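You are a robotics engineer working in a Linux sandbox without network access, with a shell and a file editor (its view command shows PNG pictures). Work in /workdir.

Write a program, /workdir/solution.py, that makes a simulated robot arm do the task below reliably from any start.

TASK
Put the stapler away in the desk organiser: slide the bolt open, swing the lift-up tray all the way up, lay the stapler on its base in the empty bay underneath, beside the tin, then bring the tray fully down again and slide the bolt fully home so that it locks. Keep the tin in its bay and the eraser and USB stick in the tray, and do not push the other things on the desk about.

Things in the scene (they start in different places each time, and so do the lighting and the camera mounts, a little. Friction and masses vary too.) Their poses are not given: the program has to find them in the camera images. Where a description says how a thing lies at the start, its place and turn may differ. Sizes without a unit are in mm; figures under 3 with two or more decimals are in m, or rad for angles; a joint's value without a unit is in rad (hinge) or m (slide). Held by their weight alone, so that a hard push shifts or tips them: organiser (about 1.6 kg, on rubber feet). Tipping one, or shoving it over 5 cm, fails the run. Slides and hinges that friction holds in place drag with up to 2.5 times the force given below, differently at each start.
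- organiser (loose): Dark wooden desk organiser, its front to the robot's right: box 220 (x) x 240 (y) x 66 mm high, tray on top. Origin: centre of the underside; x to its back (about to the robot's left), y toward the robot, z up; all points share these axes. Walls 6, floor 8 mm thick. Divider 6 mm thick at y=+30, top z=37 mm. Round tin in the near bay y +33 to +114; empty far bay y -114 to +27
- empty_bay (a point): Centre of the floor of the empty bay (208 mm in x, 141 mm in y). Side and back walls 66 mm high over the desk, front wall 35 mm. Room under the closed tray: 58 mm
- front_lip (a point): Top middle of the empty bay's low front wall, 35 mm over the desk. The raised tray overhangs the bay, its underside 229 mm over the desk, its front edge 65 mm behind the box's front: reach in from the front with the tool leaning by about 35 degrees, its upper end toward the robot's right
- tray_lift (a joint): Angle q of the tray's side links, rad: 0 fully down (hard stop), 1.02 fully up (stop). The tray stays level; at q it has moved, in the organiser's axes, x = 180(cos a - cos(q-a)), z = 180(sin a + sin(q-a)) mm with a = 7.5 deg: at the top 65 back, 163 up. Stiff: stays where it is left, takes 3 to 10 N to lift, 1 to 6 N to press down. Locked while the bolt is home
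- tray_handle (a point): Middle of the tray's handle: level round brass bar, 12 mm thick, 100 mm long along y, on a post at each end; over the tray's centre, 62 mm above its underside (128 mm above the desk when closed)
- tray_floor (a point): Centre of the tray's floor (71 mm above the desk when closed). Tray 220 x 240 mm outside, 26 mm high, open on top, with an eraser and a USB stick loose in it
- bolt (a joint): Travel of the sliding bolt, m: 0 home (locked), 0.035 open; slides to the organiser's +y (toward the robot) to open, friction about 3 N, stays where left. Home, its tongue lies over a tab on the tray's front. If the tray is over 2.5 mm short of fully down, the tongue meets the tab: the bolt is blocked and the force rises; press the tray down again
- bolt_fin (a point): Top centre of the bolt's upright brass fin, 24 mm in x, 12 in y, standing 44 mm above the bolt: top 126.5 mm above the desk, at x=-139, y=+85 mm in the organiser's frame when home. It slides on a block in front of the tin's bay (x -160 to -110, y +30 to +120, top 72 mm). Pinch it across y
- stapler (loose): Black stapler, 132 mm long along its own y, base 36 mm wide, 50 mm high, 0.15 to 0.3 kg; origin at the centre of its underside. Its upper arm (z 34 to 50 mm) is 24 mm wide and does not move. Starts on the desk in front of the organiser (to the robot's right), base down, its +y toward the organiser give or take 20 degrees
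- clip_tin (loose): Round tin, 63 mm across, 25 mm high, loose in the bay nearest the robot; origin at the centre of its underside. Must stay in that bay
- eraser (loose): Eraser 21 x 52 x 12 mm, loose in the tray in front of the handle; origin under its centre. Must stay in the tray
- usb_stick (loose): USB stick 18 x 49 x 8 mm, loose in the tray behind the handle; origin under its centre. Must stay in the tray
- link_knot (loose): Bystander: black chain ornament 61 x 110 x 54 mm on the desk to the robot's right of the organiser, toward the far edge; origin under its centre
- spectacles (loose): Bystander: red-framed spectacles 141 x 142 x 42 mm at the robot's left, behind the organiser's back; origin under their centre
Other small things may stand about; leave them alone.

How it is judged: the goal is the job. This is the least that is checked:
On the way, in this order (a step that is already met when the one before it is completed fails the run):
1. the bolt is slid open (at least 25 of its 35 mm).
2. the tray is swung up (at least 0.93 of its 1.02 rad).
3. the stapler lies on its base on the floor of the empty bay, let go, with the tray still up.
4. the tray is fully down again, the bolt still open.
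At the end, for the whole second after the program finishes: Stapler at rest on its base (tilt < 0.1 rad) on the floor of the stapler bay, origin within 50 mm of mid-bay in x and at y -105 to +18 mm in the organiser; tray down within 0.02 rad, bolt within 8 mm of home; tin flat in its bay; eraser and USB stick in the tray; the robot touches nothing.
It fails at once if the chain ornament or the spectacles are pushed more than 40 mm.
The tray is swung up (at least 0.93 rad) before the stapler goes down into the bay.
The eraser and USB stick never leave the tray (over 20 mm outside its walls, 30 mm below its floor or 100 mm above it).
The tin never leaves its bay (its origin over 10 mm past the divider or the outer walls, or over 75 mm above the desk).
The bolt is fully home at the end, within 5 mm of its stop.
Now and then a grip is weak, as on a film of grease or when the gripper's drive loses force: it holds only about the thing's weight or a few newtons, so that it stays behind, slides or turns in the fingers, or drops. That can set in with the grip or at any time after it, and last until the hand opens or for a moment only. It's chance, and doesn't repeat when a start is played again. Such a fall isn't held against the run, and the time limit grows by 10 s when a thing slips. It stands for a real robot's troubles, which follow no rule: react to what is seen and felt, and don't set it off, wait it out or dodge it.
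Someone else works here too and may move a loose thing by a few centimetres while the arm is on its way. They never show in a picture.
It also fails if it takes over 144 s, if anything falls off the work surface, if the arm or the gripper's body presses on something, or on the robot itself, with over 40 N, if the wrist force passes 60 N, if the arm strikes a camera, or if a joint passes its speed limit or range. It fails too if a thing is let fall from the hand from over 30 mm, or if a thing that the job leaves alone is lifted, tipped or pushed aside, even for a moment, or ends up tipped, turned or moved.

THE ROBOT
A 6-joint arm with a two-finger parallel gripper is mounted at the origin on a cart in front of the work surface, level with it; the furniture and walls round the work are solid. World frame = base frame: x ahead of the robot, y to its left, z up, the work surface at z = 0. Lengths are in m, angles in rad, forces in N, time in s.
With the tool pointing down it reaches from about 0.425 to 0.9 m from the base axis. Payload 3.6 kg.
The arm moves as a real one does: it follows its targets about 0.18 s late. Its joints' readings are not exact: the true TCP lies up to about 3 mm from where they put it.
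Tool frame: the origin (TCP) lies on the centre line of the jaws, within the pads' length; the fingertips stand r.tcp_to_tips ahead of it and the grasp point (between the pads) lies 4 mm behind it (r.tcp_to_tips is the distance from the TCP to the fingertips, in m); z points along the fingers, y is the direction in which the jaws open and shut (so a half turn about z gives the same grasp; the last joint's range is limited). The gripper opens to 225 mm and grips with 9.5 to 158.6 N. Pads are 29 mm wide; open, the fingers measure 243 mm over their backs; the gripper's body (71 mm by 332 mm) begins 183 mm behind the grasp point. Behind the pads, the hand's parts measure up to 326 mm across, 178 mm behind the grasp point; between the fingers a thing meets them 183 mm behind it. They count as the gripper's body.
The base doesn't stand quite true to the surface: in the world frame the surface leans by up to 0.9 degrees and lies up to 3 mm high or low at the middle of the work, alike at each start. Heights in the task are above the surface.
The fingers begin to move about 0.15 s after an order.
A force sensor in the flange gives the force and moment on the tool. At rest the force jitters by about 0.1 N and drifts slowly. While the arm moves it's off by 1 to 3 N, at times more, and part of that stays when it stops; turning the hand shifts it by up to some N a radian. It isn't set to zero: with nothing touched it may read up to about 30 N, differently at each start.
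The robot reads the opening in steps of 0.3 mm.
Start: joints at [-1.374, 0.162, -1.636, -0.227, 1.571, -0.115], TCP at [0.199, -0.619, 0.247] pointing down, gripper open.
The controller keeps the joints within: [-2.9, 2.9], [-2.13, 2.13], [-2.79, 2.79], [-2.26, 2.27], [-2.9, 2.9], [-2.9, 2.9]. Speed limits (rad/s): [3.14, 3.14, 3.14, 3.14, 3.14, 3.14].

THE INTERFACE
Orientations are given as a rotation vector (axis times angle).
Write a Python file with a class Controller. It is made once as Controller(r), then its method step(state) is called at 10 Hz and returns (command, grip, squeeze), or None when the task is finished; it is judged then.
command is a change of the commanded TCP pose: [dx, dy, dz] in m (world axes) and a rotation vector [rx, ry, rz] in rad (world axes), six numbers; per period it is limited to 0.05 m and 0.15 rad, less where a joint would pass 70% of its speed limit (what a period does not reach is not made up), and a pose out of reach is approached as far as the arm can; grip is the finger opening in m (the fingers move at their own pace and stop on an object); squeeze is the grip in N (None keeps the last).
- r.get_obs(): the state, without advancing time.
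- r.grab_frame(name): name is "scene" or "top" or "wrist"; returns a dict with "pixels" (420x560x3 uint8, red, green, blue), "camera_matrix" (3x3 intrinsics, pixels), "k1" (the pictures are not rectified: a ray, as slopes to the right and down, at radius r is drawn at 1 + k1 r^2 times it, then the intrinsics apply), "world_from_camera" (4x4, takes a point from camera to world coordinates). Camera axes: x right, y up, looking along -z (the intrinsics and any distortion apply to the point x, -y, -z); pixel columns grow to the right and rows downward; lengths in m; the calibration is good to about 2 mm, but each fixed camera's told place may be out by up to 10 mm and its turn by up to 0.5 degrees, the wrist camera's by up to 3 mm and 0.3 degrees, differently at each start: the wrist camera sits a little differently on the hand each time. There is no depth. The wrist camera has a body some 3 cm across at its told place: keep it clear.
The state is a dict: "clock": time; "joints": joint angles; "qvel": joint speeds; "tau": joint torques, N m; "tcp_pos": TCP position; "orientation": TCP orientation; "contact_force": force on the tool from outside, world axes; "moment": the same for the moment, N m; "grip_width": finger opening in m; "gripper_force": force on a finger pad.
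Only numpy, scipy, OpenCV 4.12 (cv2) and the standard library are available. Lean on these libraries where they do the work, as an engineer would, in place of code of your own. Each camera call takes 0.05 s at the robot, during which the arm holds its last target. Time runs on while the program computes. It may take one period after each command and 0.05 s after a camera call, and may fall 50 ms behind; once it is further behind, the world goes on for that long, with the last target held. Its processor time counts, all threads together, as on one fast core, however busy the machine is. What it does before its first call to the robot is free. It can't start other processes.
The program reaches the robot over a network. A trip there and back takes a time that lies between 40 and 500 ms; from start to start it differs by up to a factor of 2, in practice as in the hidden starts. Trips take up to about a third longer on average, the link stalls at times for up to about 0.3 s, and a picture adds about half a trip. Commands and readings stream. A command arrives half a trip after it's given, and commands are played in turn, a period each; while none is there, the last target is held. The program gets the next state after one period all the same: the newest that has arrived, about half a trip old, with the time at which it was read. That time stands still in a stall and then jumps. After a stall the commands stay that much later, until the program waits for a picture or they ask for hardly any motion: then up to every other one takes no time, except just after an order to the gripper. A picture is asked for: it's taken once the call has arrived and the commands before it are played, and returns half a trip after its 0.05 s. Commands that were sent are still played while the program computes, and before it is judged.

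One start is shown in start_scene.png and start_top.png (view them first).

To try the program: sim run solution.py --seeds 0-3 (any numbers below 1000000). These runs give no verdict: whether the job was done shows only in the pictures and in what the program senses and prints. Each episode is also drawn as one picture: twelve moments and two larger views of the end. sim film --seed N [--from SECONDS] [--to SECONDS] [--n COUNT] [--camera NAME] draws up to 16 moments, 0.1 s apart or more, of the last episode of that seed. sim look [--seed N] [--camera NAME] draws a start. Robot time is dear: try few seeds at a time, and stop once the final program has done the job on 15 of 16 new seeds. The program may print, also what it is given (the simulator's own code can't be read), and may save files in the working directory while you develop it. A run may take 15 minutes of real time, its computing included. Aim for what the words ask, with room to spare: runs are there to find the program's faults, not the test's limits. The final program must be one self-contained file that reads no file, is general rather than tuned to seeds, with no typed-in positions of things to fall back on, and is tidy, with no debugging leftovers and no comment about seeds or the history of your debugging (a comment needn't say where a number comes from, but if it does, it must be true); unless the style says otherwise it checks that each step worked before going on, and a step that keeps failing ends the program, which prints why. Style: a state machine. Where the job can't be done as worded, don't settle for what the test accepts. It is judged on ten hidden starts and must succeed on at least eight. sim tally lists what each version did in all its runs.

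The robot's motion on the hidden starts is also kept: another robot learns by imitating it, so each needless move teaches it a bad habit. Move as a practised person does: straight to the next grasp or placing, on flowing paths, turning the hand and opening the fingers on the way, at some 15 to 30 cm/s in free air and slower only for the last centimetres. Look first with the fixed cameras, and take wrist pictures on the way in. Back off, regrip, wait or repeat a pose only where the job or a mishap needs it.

View /workdir/start_scene.png

View /workdir/start_top.png

```bash
cd /workdir; ls -la; sim --help; sim run --help; sim look --help; sim film --help; nproc; python3 -c "import cv2,scipy;print(cv2.__version__,scipy.__version__)"; python3 -c "import matplotlib"
```

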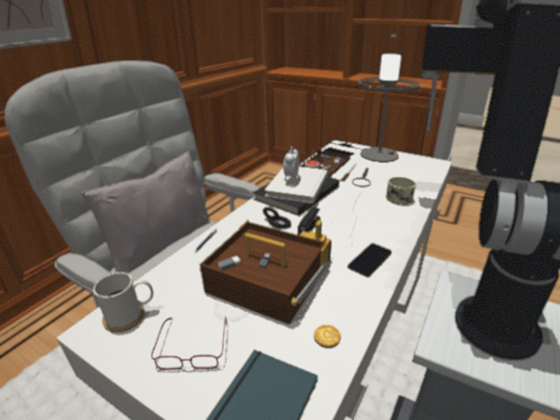

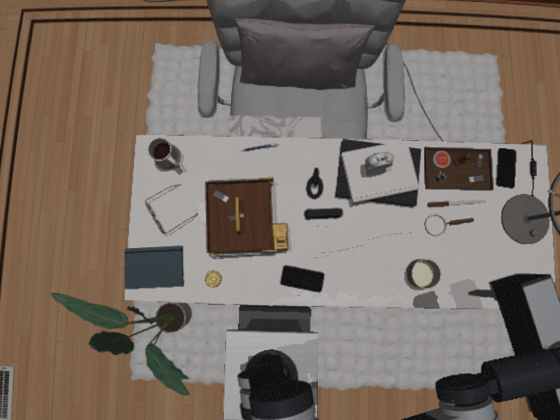

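```text
total 736
drwxr-xr-x  3 agent agent   4096 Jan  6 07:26 .
drwxr-xr-x 23 root  root    4096 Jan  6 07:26 ..
drwxr-xr-x  2 agent agent   4096 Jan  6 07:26 pics
-rw-r--r--  1 agent agent 387568 Jan  1  1970 start_scene.png
-rw-r--r--  1 agent agent 349522 Jan  1  1970 start_top.png
usage: sim [-h] {run,look,film,tally} ...

positional arguments:
  {run,look,film,tally}

options:
  -h, --help            show this help message and exit
usage: sim run [-h] [--seeds SEEDS] [--film] program

positional arguments:
  program

options:
  -h, --help     show this help message and exit
  --seeds SEEDS
  --film
usage: sim look [-h] [--seed SEED] [--camera CAMERA]

options:
  -h, --help       show this help message and exit
  --seed SEED
  --camera CAMERA
usage: sim film [-h] [--seed SEED] [--from START] [--to STOP] [--n N]
                [--camera CAMERA]

options:
  -h, --help       show this help message and exit
  --seed SEED
  --from START
  --to STOP
  --n N
  --camera CAMERA
4
4.12.0 1.16.1
Traceback (most recent call last):
  File "<string>", line 1, in <module>
    import matplotlib
ModuleNotFoundError: No module named 'matplotlib'
```

```bash
cd /workdir; mkdir -p dev data; cat > dev/cap.py <<'E'
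import numpy as np, cv2, pickle, time, os
class Controller:
    def __init__(s,r):
        s.r=r
        print([a for a in dir(r) if not a.startswith('_')], r.tcp_to_tips)
    def step(s,st):
        print(st)
        d={'st':st}
        for n in ('scene','top','wrist'):
            f=s.r.grab_frame(n); d[n]=f
            print(n,{k:v for k,v in f.items() if k!='pixels'}, s.r.get_obs()['clock'])
        i=0
        while os.path.exists(f'/workdir/data/s{i}.pk'): i+=1
        pickle.dump(d,open(f'/workdir/data/s{i}.pk','wb'))
        return None
E
sim run dev/cap.py --seeds 0-1; ls pics data; sim look --seed 2 --camera top; sim tally
```

```text
seed 0: ran (3.16 s)
  peaks (forces smoothed over 0.04 s; joint_speed as a share of its limit): {'wrist_N': 0.28, 'joint_speed': 0.0}
  printed:
    ['Unreachable', 'get_obs', 'grab_frame', 'tcp_to_tips'] 0.008
    {'clock': 0.0, 'joints': array([-1.37431571,  0.16183062, -1.63625378, -0.22641657,  1.57080508,
           -0.11535615]), 'qvel': array([ 9.78213572e-04, -4.76721258e-04, -1.77674254e-03, -9.79127577e-04,
           -1.47547553e-03,  4.41898312e-05]), 'tau': array([-5.56684014e-01, -5.09073858e+01,  4.59521267e+01, -1.10750187e+01,
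           -4.58380685e-02,  2.67717653e-03]), 'tcp_pos': array([ 0.19935535, -0.61841545,  0.24606233]), 'orientation': array([-2.53897294e+00,  1.84918036e+00,  9.96938099e-04]), 'contact_force': array([  6.84553913,  13.23291419, -22.16996511]), 'moment': array([ 0.44851859, -0.02018789,  0.12798597]), 'gripper_force': 0.0, 'grip_width': 0.224924}
    scene {'camera_matrix': array([[354.82825806,   0.        , 283.55662225],
           [  0.        , 354.82825806, 211.15181844],
           [  0.        ,   0.        ,   1.        ]]), 'k1': -0.0733273521440784, 'world_from_camera': array([[-0.8807071 ,  0.21875681, -0.42011958,  0.14164152],
           [-0.47258543, -0.46557062,  0.74826935,  0.69983714],
           [-0.03190632,  0.85754852,  0.51341263,  0.59466984],
           [ 0.        ,  0.        ,  0.        ,  1.        ]])} 0.4333
    top {'camera_matrix': array([[402.87371849,   0.        , 277.14087848],
           [  0.        , 402.87371849, 206.88413543],
           [  0.        ,   0.        ,   1.        ]]), 'k1': -0.07324382856221492, 'world_from_camera': array([[-2.11272707e-04,  9.89012826e-01, -1.47829582e-01,
             3.93461549e-01],
           [-9.99999467e-01, -3.58321207e-04, -9.68085507e-04,
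             2.25606340e-03],
           [-1.01041946e-03,  1.47829299e-01,  9.89012375e-01,
             1.40084511e+00],
           [ 0.00000000e+00,  0.00000000e+00,  0.00000000e+00,
             1.00000000e+00]])} 1.0583
    wrist {'camera_matrix': array([[406.54471689,   0.        , 274.37334153],
           [  0.        , 406.54471689, 212.05897293],
           [  0.        ,   0.        ,   1.        ]]), 'k1': -0.07129994670666823, 'world_from_camera': array([[-9.51959078e-01,  2.99553542e-01,  6.35734896e-02,
             2.28075367e-01],
           [-3.06224807e-01, -9.31576365e-01, -1.95938368e-01,
            -6.98992086e-01],
           [ 5.29528132e-04, -2.05993088e-01,  9.78553303e-01,
             5.32387357e-01],
           [ 0.00000000e+00,  0.00000000e+00,  0.00000000e+00,
             1.00000000e+00]])} 1.6667
seed 1: ran (2.85 s)
  peaks (forces smoothed over 0.04 s; joint_speed as a share of its limit): {'wrist_N': 0.28, 'joint_speed': 0.0}
  printed:
    ['Unreachable', 'get_obs', 'grab_frame', 'tcp_to_tips'] 0.008
    {'clock': 0.0, 'joints': array([-1.37428953,  0.16185461, -1.63629028, -0.22644263,  1.57081247,
           -0.11528691]), 'qvel': array([-0.00019023,  0.00034695, -0.00152753, -0.00034623,  0.00177593,
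            0.00151849]), 'tau': array([-5.55328762e-01, -5.09155810e+01,  4.59552198e+01, -1.10740906e+01,
           -3.89320099e-02,  5.99717133e-03]), 'tcp_pos': array([ 0.19937281, -0.61840222,  0.24603207]), 'orientation': array([-2.53890987e+00,  1.84921809e+00,  1.02886892e-03]), 'contact_force': array([  1.99153836, -12.56128746,  -5.71536738]), 'moment': array([0.04622793, 0.00071561, 0.03638048]), 'gripper_force': 0.0, 'grip_width': 0.224924}
    scene {'camera_matrix': array([[354.82825806,   0.        , 283.55662225],
           [  0.        , 354.82825806, 211.15181844],
           [  0.        ,   0.        ,   1.        ]]), 'k1': -0.0733273521440784, 'world_from_camera': array([[-0.85666007,  0.25465302, -0.44864838,  0.15955381],
           [-0.51563232, -0.44968348,  0.72932028,  0.7193932 ],
           [-0.01602615,  0.85611717,  0.51653321,  0.59374535],
           [ 0.        ,  0.        ,  0.        ,  1.        ]])} 0.3583
    top {'camera_matrix': array([[402.87371849,   0.        , 277.14087848],
           [  0.        , 402.87371849, 206.88413543],
           [  0.        ,   0.        ,   1.        ]]), 'k1': -0.07324382856221492, 'world_from_camera': array([[-1.90556577e-02,  9.92122737e-01, -1.23811777e-01,
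             3.88369820e-01],
           [-9.99817816e-01, -1.90456439e-02,  1.26457817e-03,
            -6.90368516e-03],
           [-1.10345826e-03,  1.23813318e-01,  9.92304915e-01,
             1.39310772e+00],
           [ 0.00000000e+00,  0.00000000e+00,  0.00000000e+00,
             1.00000000e+00]])} 0.875
    wrist {'camera_matrix': array([[406.54471689,   0.        , 274.37334153],
           [  0.        , 406.54471689, 212.05897293],
           [  0.        ,   0.        ,   1.        ]]), 'k1': -0.07129994670666823, 'world_from_camera': array([[-9.51959216e-01,  2.99553155e-01,  6.35732527e-02,
             2.28074475e-01],
           [-3.06224380e-01, -9.31576526e-01, -1.95938271e-01,
            -6.98992380e-01],
           [ 5.29422641e-04, -2.05992922e-01,  9.78553338e-01,
             5.32385254e-01],
           [ 0.00000000e+00,  0.00000000e+00,  0.00000000e+00,
             1.00000000e+00]])} 1.3917
2 run
data:
s0.pk
s1.pk

pics:
picture: /workdir/pics/look_1.png
version 1, dev/cap.py: 2 runs, on seeds 0-1; peak wrist force 0 N, highest fall 0 mm, largest shift of a thing to be left alone 0 mm
The program as it stands hasn't run.
```

```bash
cd /workdir; sim run dev/cap.py --seeds 2-9 | grep -E "ran|clock"|cut -c1-100; cat > dev/v.py <<'E'
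import pickle,cv2,numpy as np
ims=[];ims2=[]
for i in range(10):
    d=pickle.load(open(f'data/s{i}.pk','rb'))
    ims.append(cv2.resize(d['top']['pixels'][130:310,150:390,::-1],None,fx=2.5,fy=2.5,interpolation=cv2.INTER_CUBIC))
    ims2.append(cv2.resize(d['scene']['pixels'][170:350,160:400,::-1],None,fx=2.5,fy=2.5,interpolation=cv2.INTER_CUBIC))
cv2.imwrite('pics/a.png',np.vstack([np.hstack(ims[i:i+3]) for i in (0,3,6)]))
cv2.imwrite('pics/b.png',np.vstack([np.hstack(ims2[i:i+3]) for i in (0,3,6)]))
cv2.imwrite('pics/c.png',d['wrist']['pixels'][...,::-1])
E
python3 dev/v.py; ls pics
```

View /workdir/pics/a.png

View /workdir/pics/b.png

View /workdir/pics/c.png

```text
seed 2: ran (3.51 s)
    {'clock': 0.0, 'joints': array([-1.3742543 ,  0.16185551, -1.63627345, -0.22641902,  1.57078399,
seed 3: ran (2.94 s)
    {'clock': 0.0, 'joints': array([-1.37427969,  0.1618508 , -1.63629959, -0.22642199,  1.5708477 ,
seed 4: ran (3.53 s)
    {'clock': 0.0, 'joints': array([-1.37428336,  0.16185571, -1.63628084, -0.226401  ,  1.57081793,
seed 5: ran (3.08 s)
    {'clock': 0.0, 'joints': array([-1.37427771,  0.16182796, -1.63628764, -0.22646191,  1.57082291,
seed 6: ran (2.76 s)
    {'clock': 0.0, 'joints': array([-1.37431806,  0.16182366, -1.63628859, -0.22643322,  1.57077529,
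seed 7: ran (3.11 s)
    {'clock': 0.0, 'joints': array([-1.37430847,  0.16185661, -1.63629417, -0.22647196,  1.57081814,
seed 8: ran (2.83 s)
    {'clock': 0.0, 'joints': array([-1.37428788,  0.1618386 , -1.63633525, -0.22640428,  1.57083608,
seed 9: ran (2.72 s)
    {'clock': 0.0, 'joints': array([-1.37425638,  0.16181769, -1.63624693, -0.2263723 ,  1.5707766 ,
a.png
b.png
c.png
look_1.png
```

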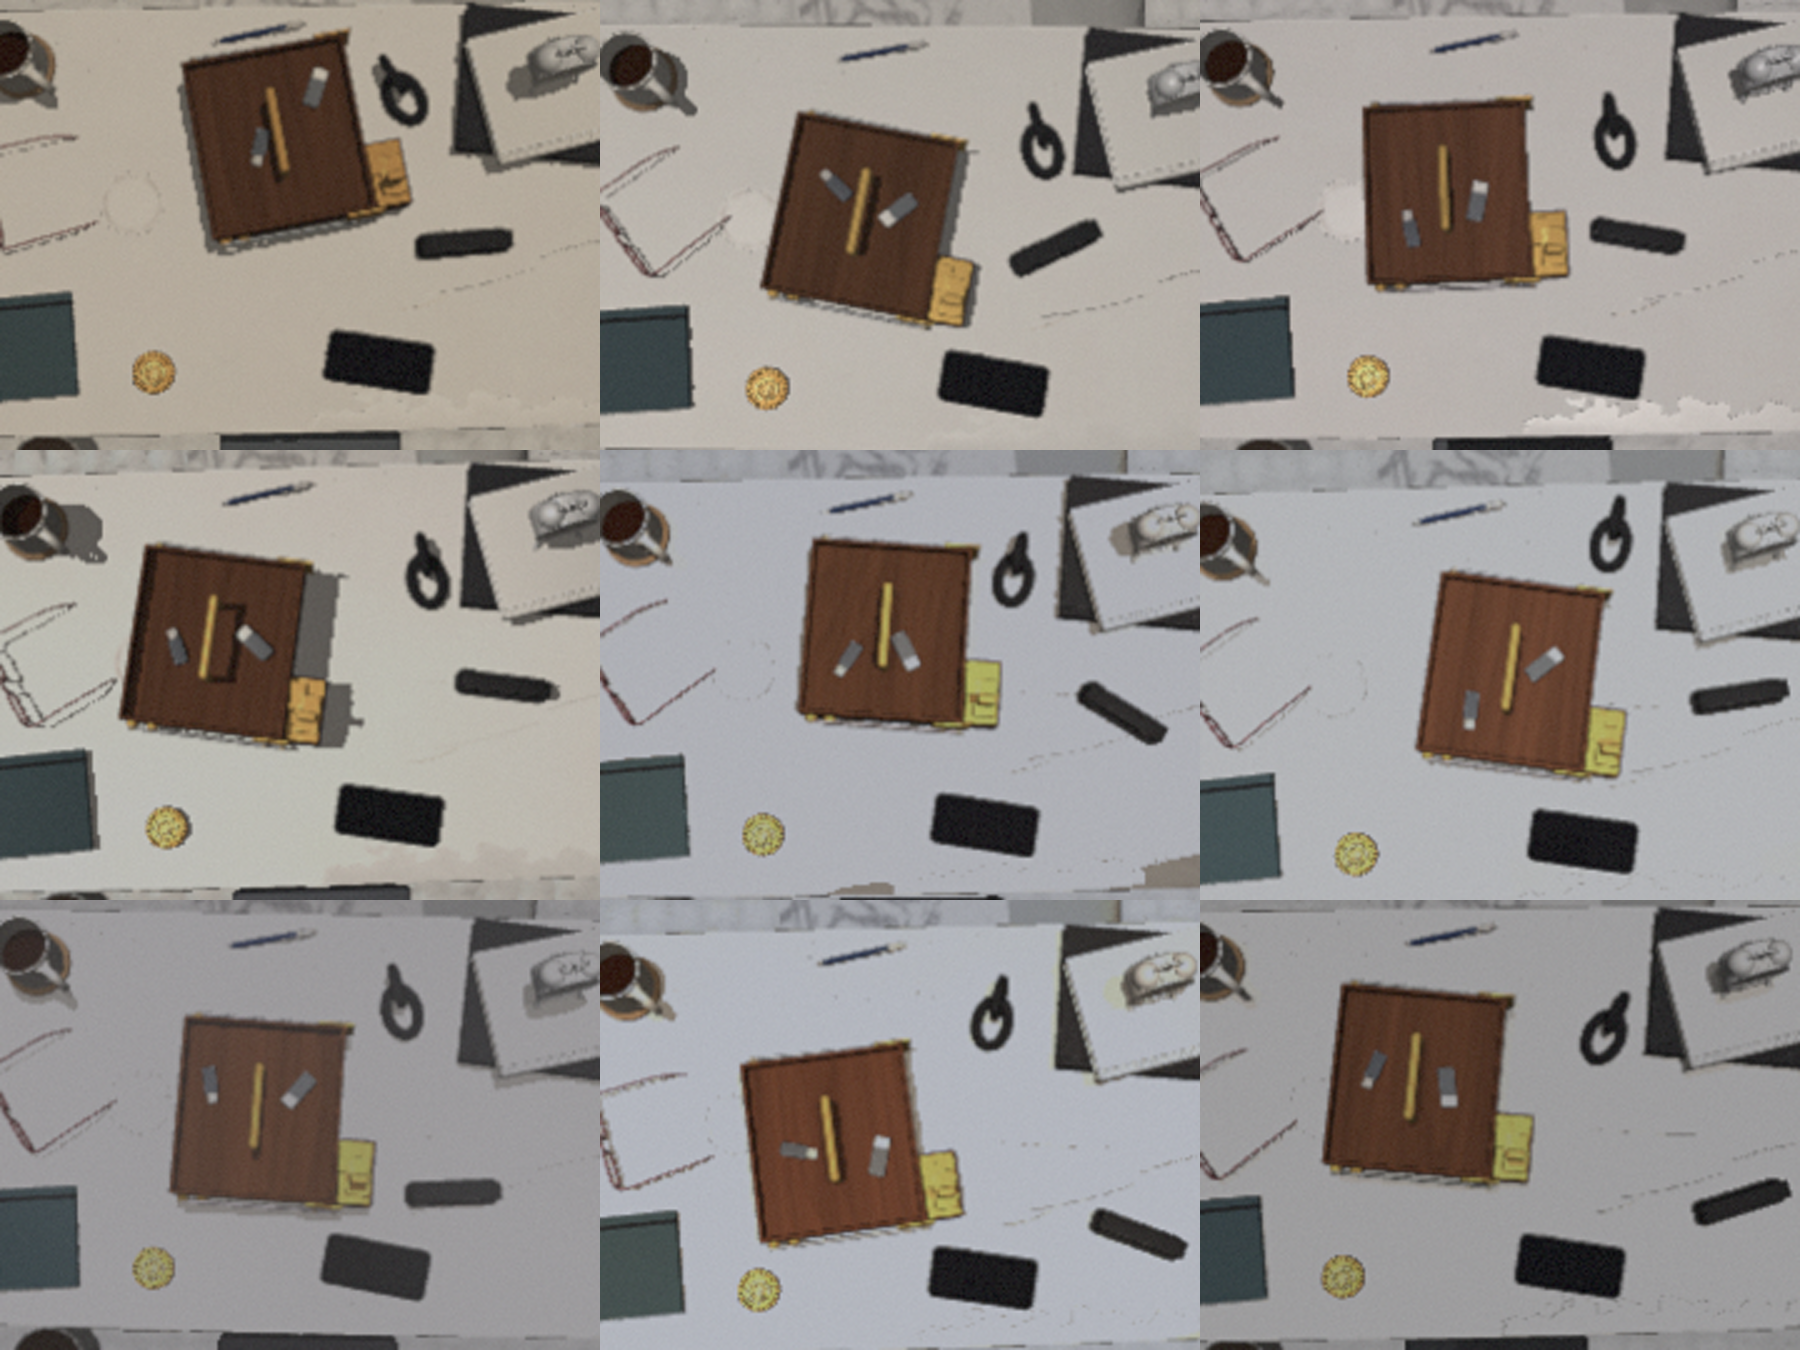

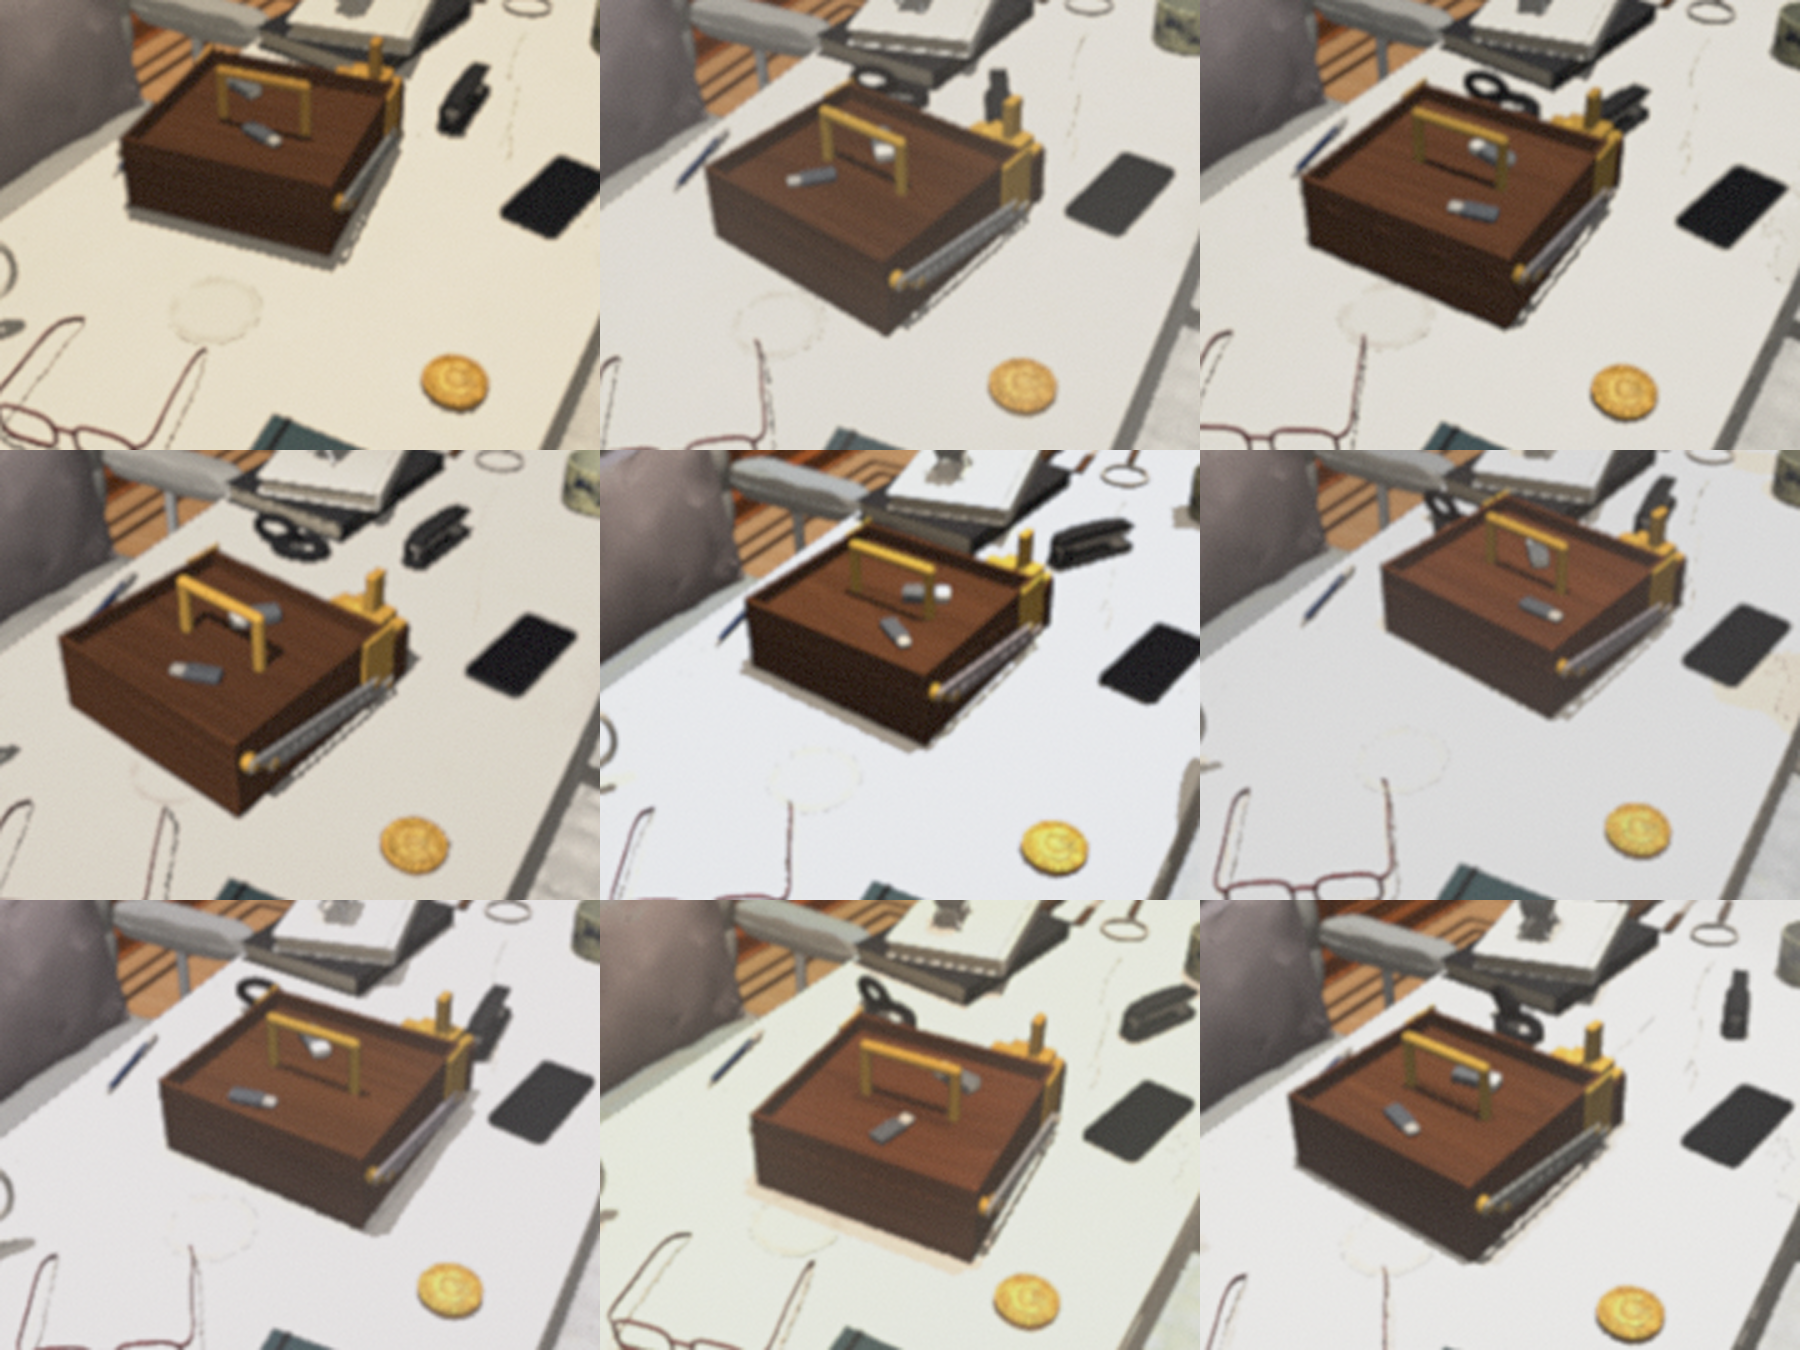

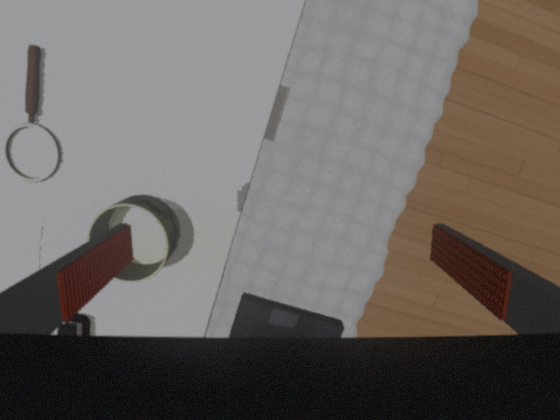

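```bash
cd /workdir; cat > dev/lib.py <<'E'
import numpy as np, cv2
from scipy.spatial.transform import Rotation as Rot
class View:
    def __init__(s,f):
        s.rgb=f['pixels']; s.K=np.array(f['camera_matrix']); s.k1=f['k1']
        T=np.array(f['world_from_camera']); s.R=T[:3,:3]*[1,-1,-1]; s.o=T[:3,3]
    def project(s,P):
        c=(np.asarray(P,float)-s.o)@s.R
        u=c[...,:2]/np.maximum(c[...,2:],1e-3)
        r2=np.minimum((u*u).sum(-1,keepdims=True),2.)
        return u*(1+s.k1*r2)*s.K[0,0]+s.K[:2,2]
    def ray(s,uv):
        u=cv2.undistortPoints(np.array(uv,float).reshape(-1,1,2),s.K,np.array([s.k1,0,0,0])).reshape(-1,2)
        return np.c_[u,np.ones(len(u))]@s.R.T
    def onplane(s,uv,z):
        d=s.ray(uv); return s.o+d*((z-s.o[2])/d[:,2:])
    def plan(s,img,x0,x1,y0,y1,z,res):
        X,Y=np.meshgrid(np.arange(x0,x1,res),np.arange(y0,y1,res))
        uv=s.project(np.dstack([X,Y,np.full_like(X,z)])).astype(np.float32)
        return cv2.remap(img,uv,None,cv2.INTER_LINEAR)
E
cat > dev/v2.py <<'E'
import pickle,sys; sys.path.insert(0,'dev')
from lib import *
out=[]
for i in range(10):
    d=pickle.load(open(f'data/s{i}.pk','rb')); v=View(d['top'])
    p=v.plan(v.rgb,.3,1.,-.6,.5,.092,.004).astype(np.float32)
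    g=p.sum(2); w=np.median(p[g>np.percentile(g,60)],axis=0)
    n=p/w
    sat=(n[...,0]-n[...,2])/(n.sum(2)/3+.05)
    yel=(n[...,1]-n[...,2])/(n.sum(2)/3+.05)
    print(i,w)
    out.append(np.vstack([np.clip(sat*200,0,255),np.clip((n[...,1]-n[...,2])*500,0,255),np.clip(n.mean(2)*200,0,255)]))
cv2.imwrite('pics/a.png',np.hstack(out))
d=pickle.load(open(f'data/s0.pk','rb'))
cv2.imwrite('pics/b.png',np.hstack([cv2.resize(d[c]['pixels'][...,::-1],None,fx=1.8,fy=1.8,interpolation=cv2.INTER_CUBIC) for c in('top','scene')]))
E
python3 dev/v2.py
```

View /workdir/pics/a.png

View /workdir/pics/b.png

```text
0 [180. 170. 156.]
1 [184. 178. 171.]
2 [182. 176. 172.]
3 [188. 185. 175.]
4 [175. 176. 182.]
5 [179. 181. 184.]
6 [157. 155. 157.]
7 [179. 182. 190.]
8 [158. 157. 158.]
9 [178. 178. 179.]
[ WARN:0@0.679] global loadsave.cpp:1063 imwrite_ Unsupported depth image for selected encoder is fallbacked to CV_8U.
```

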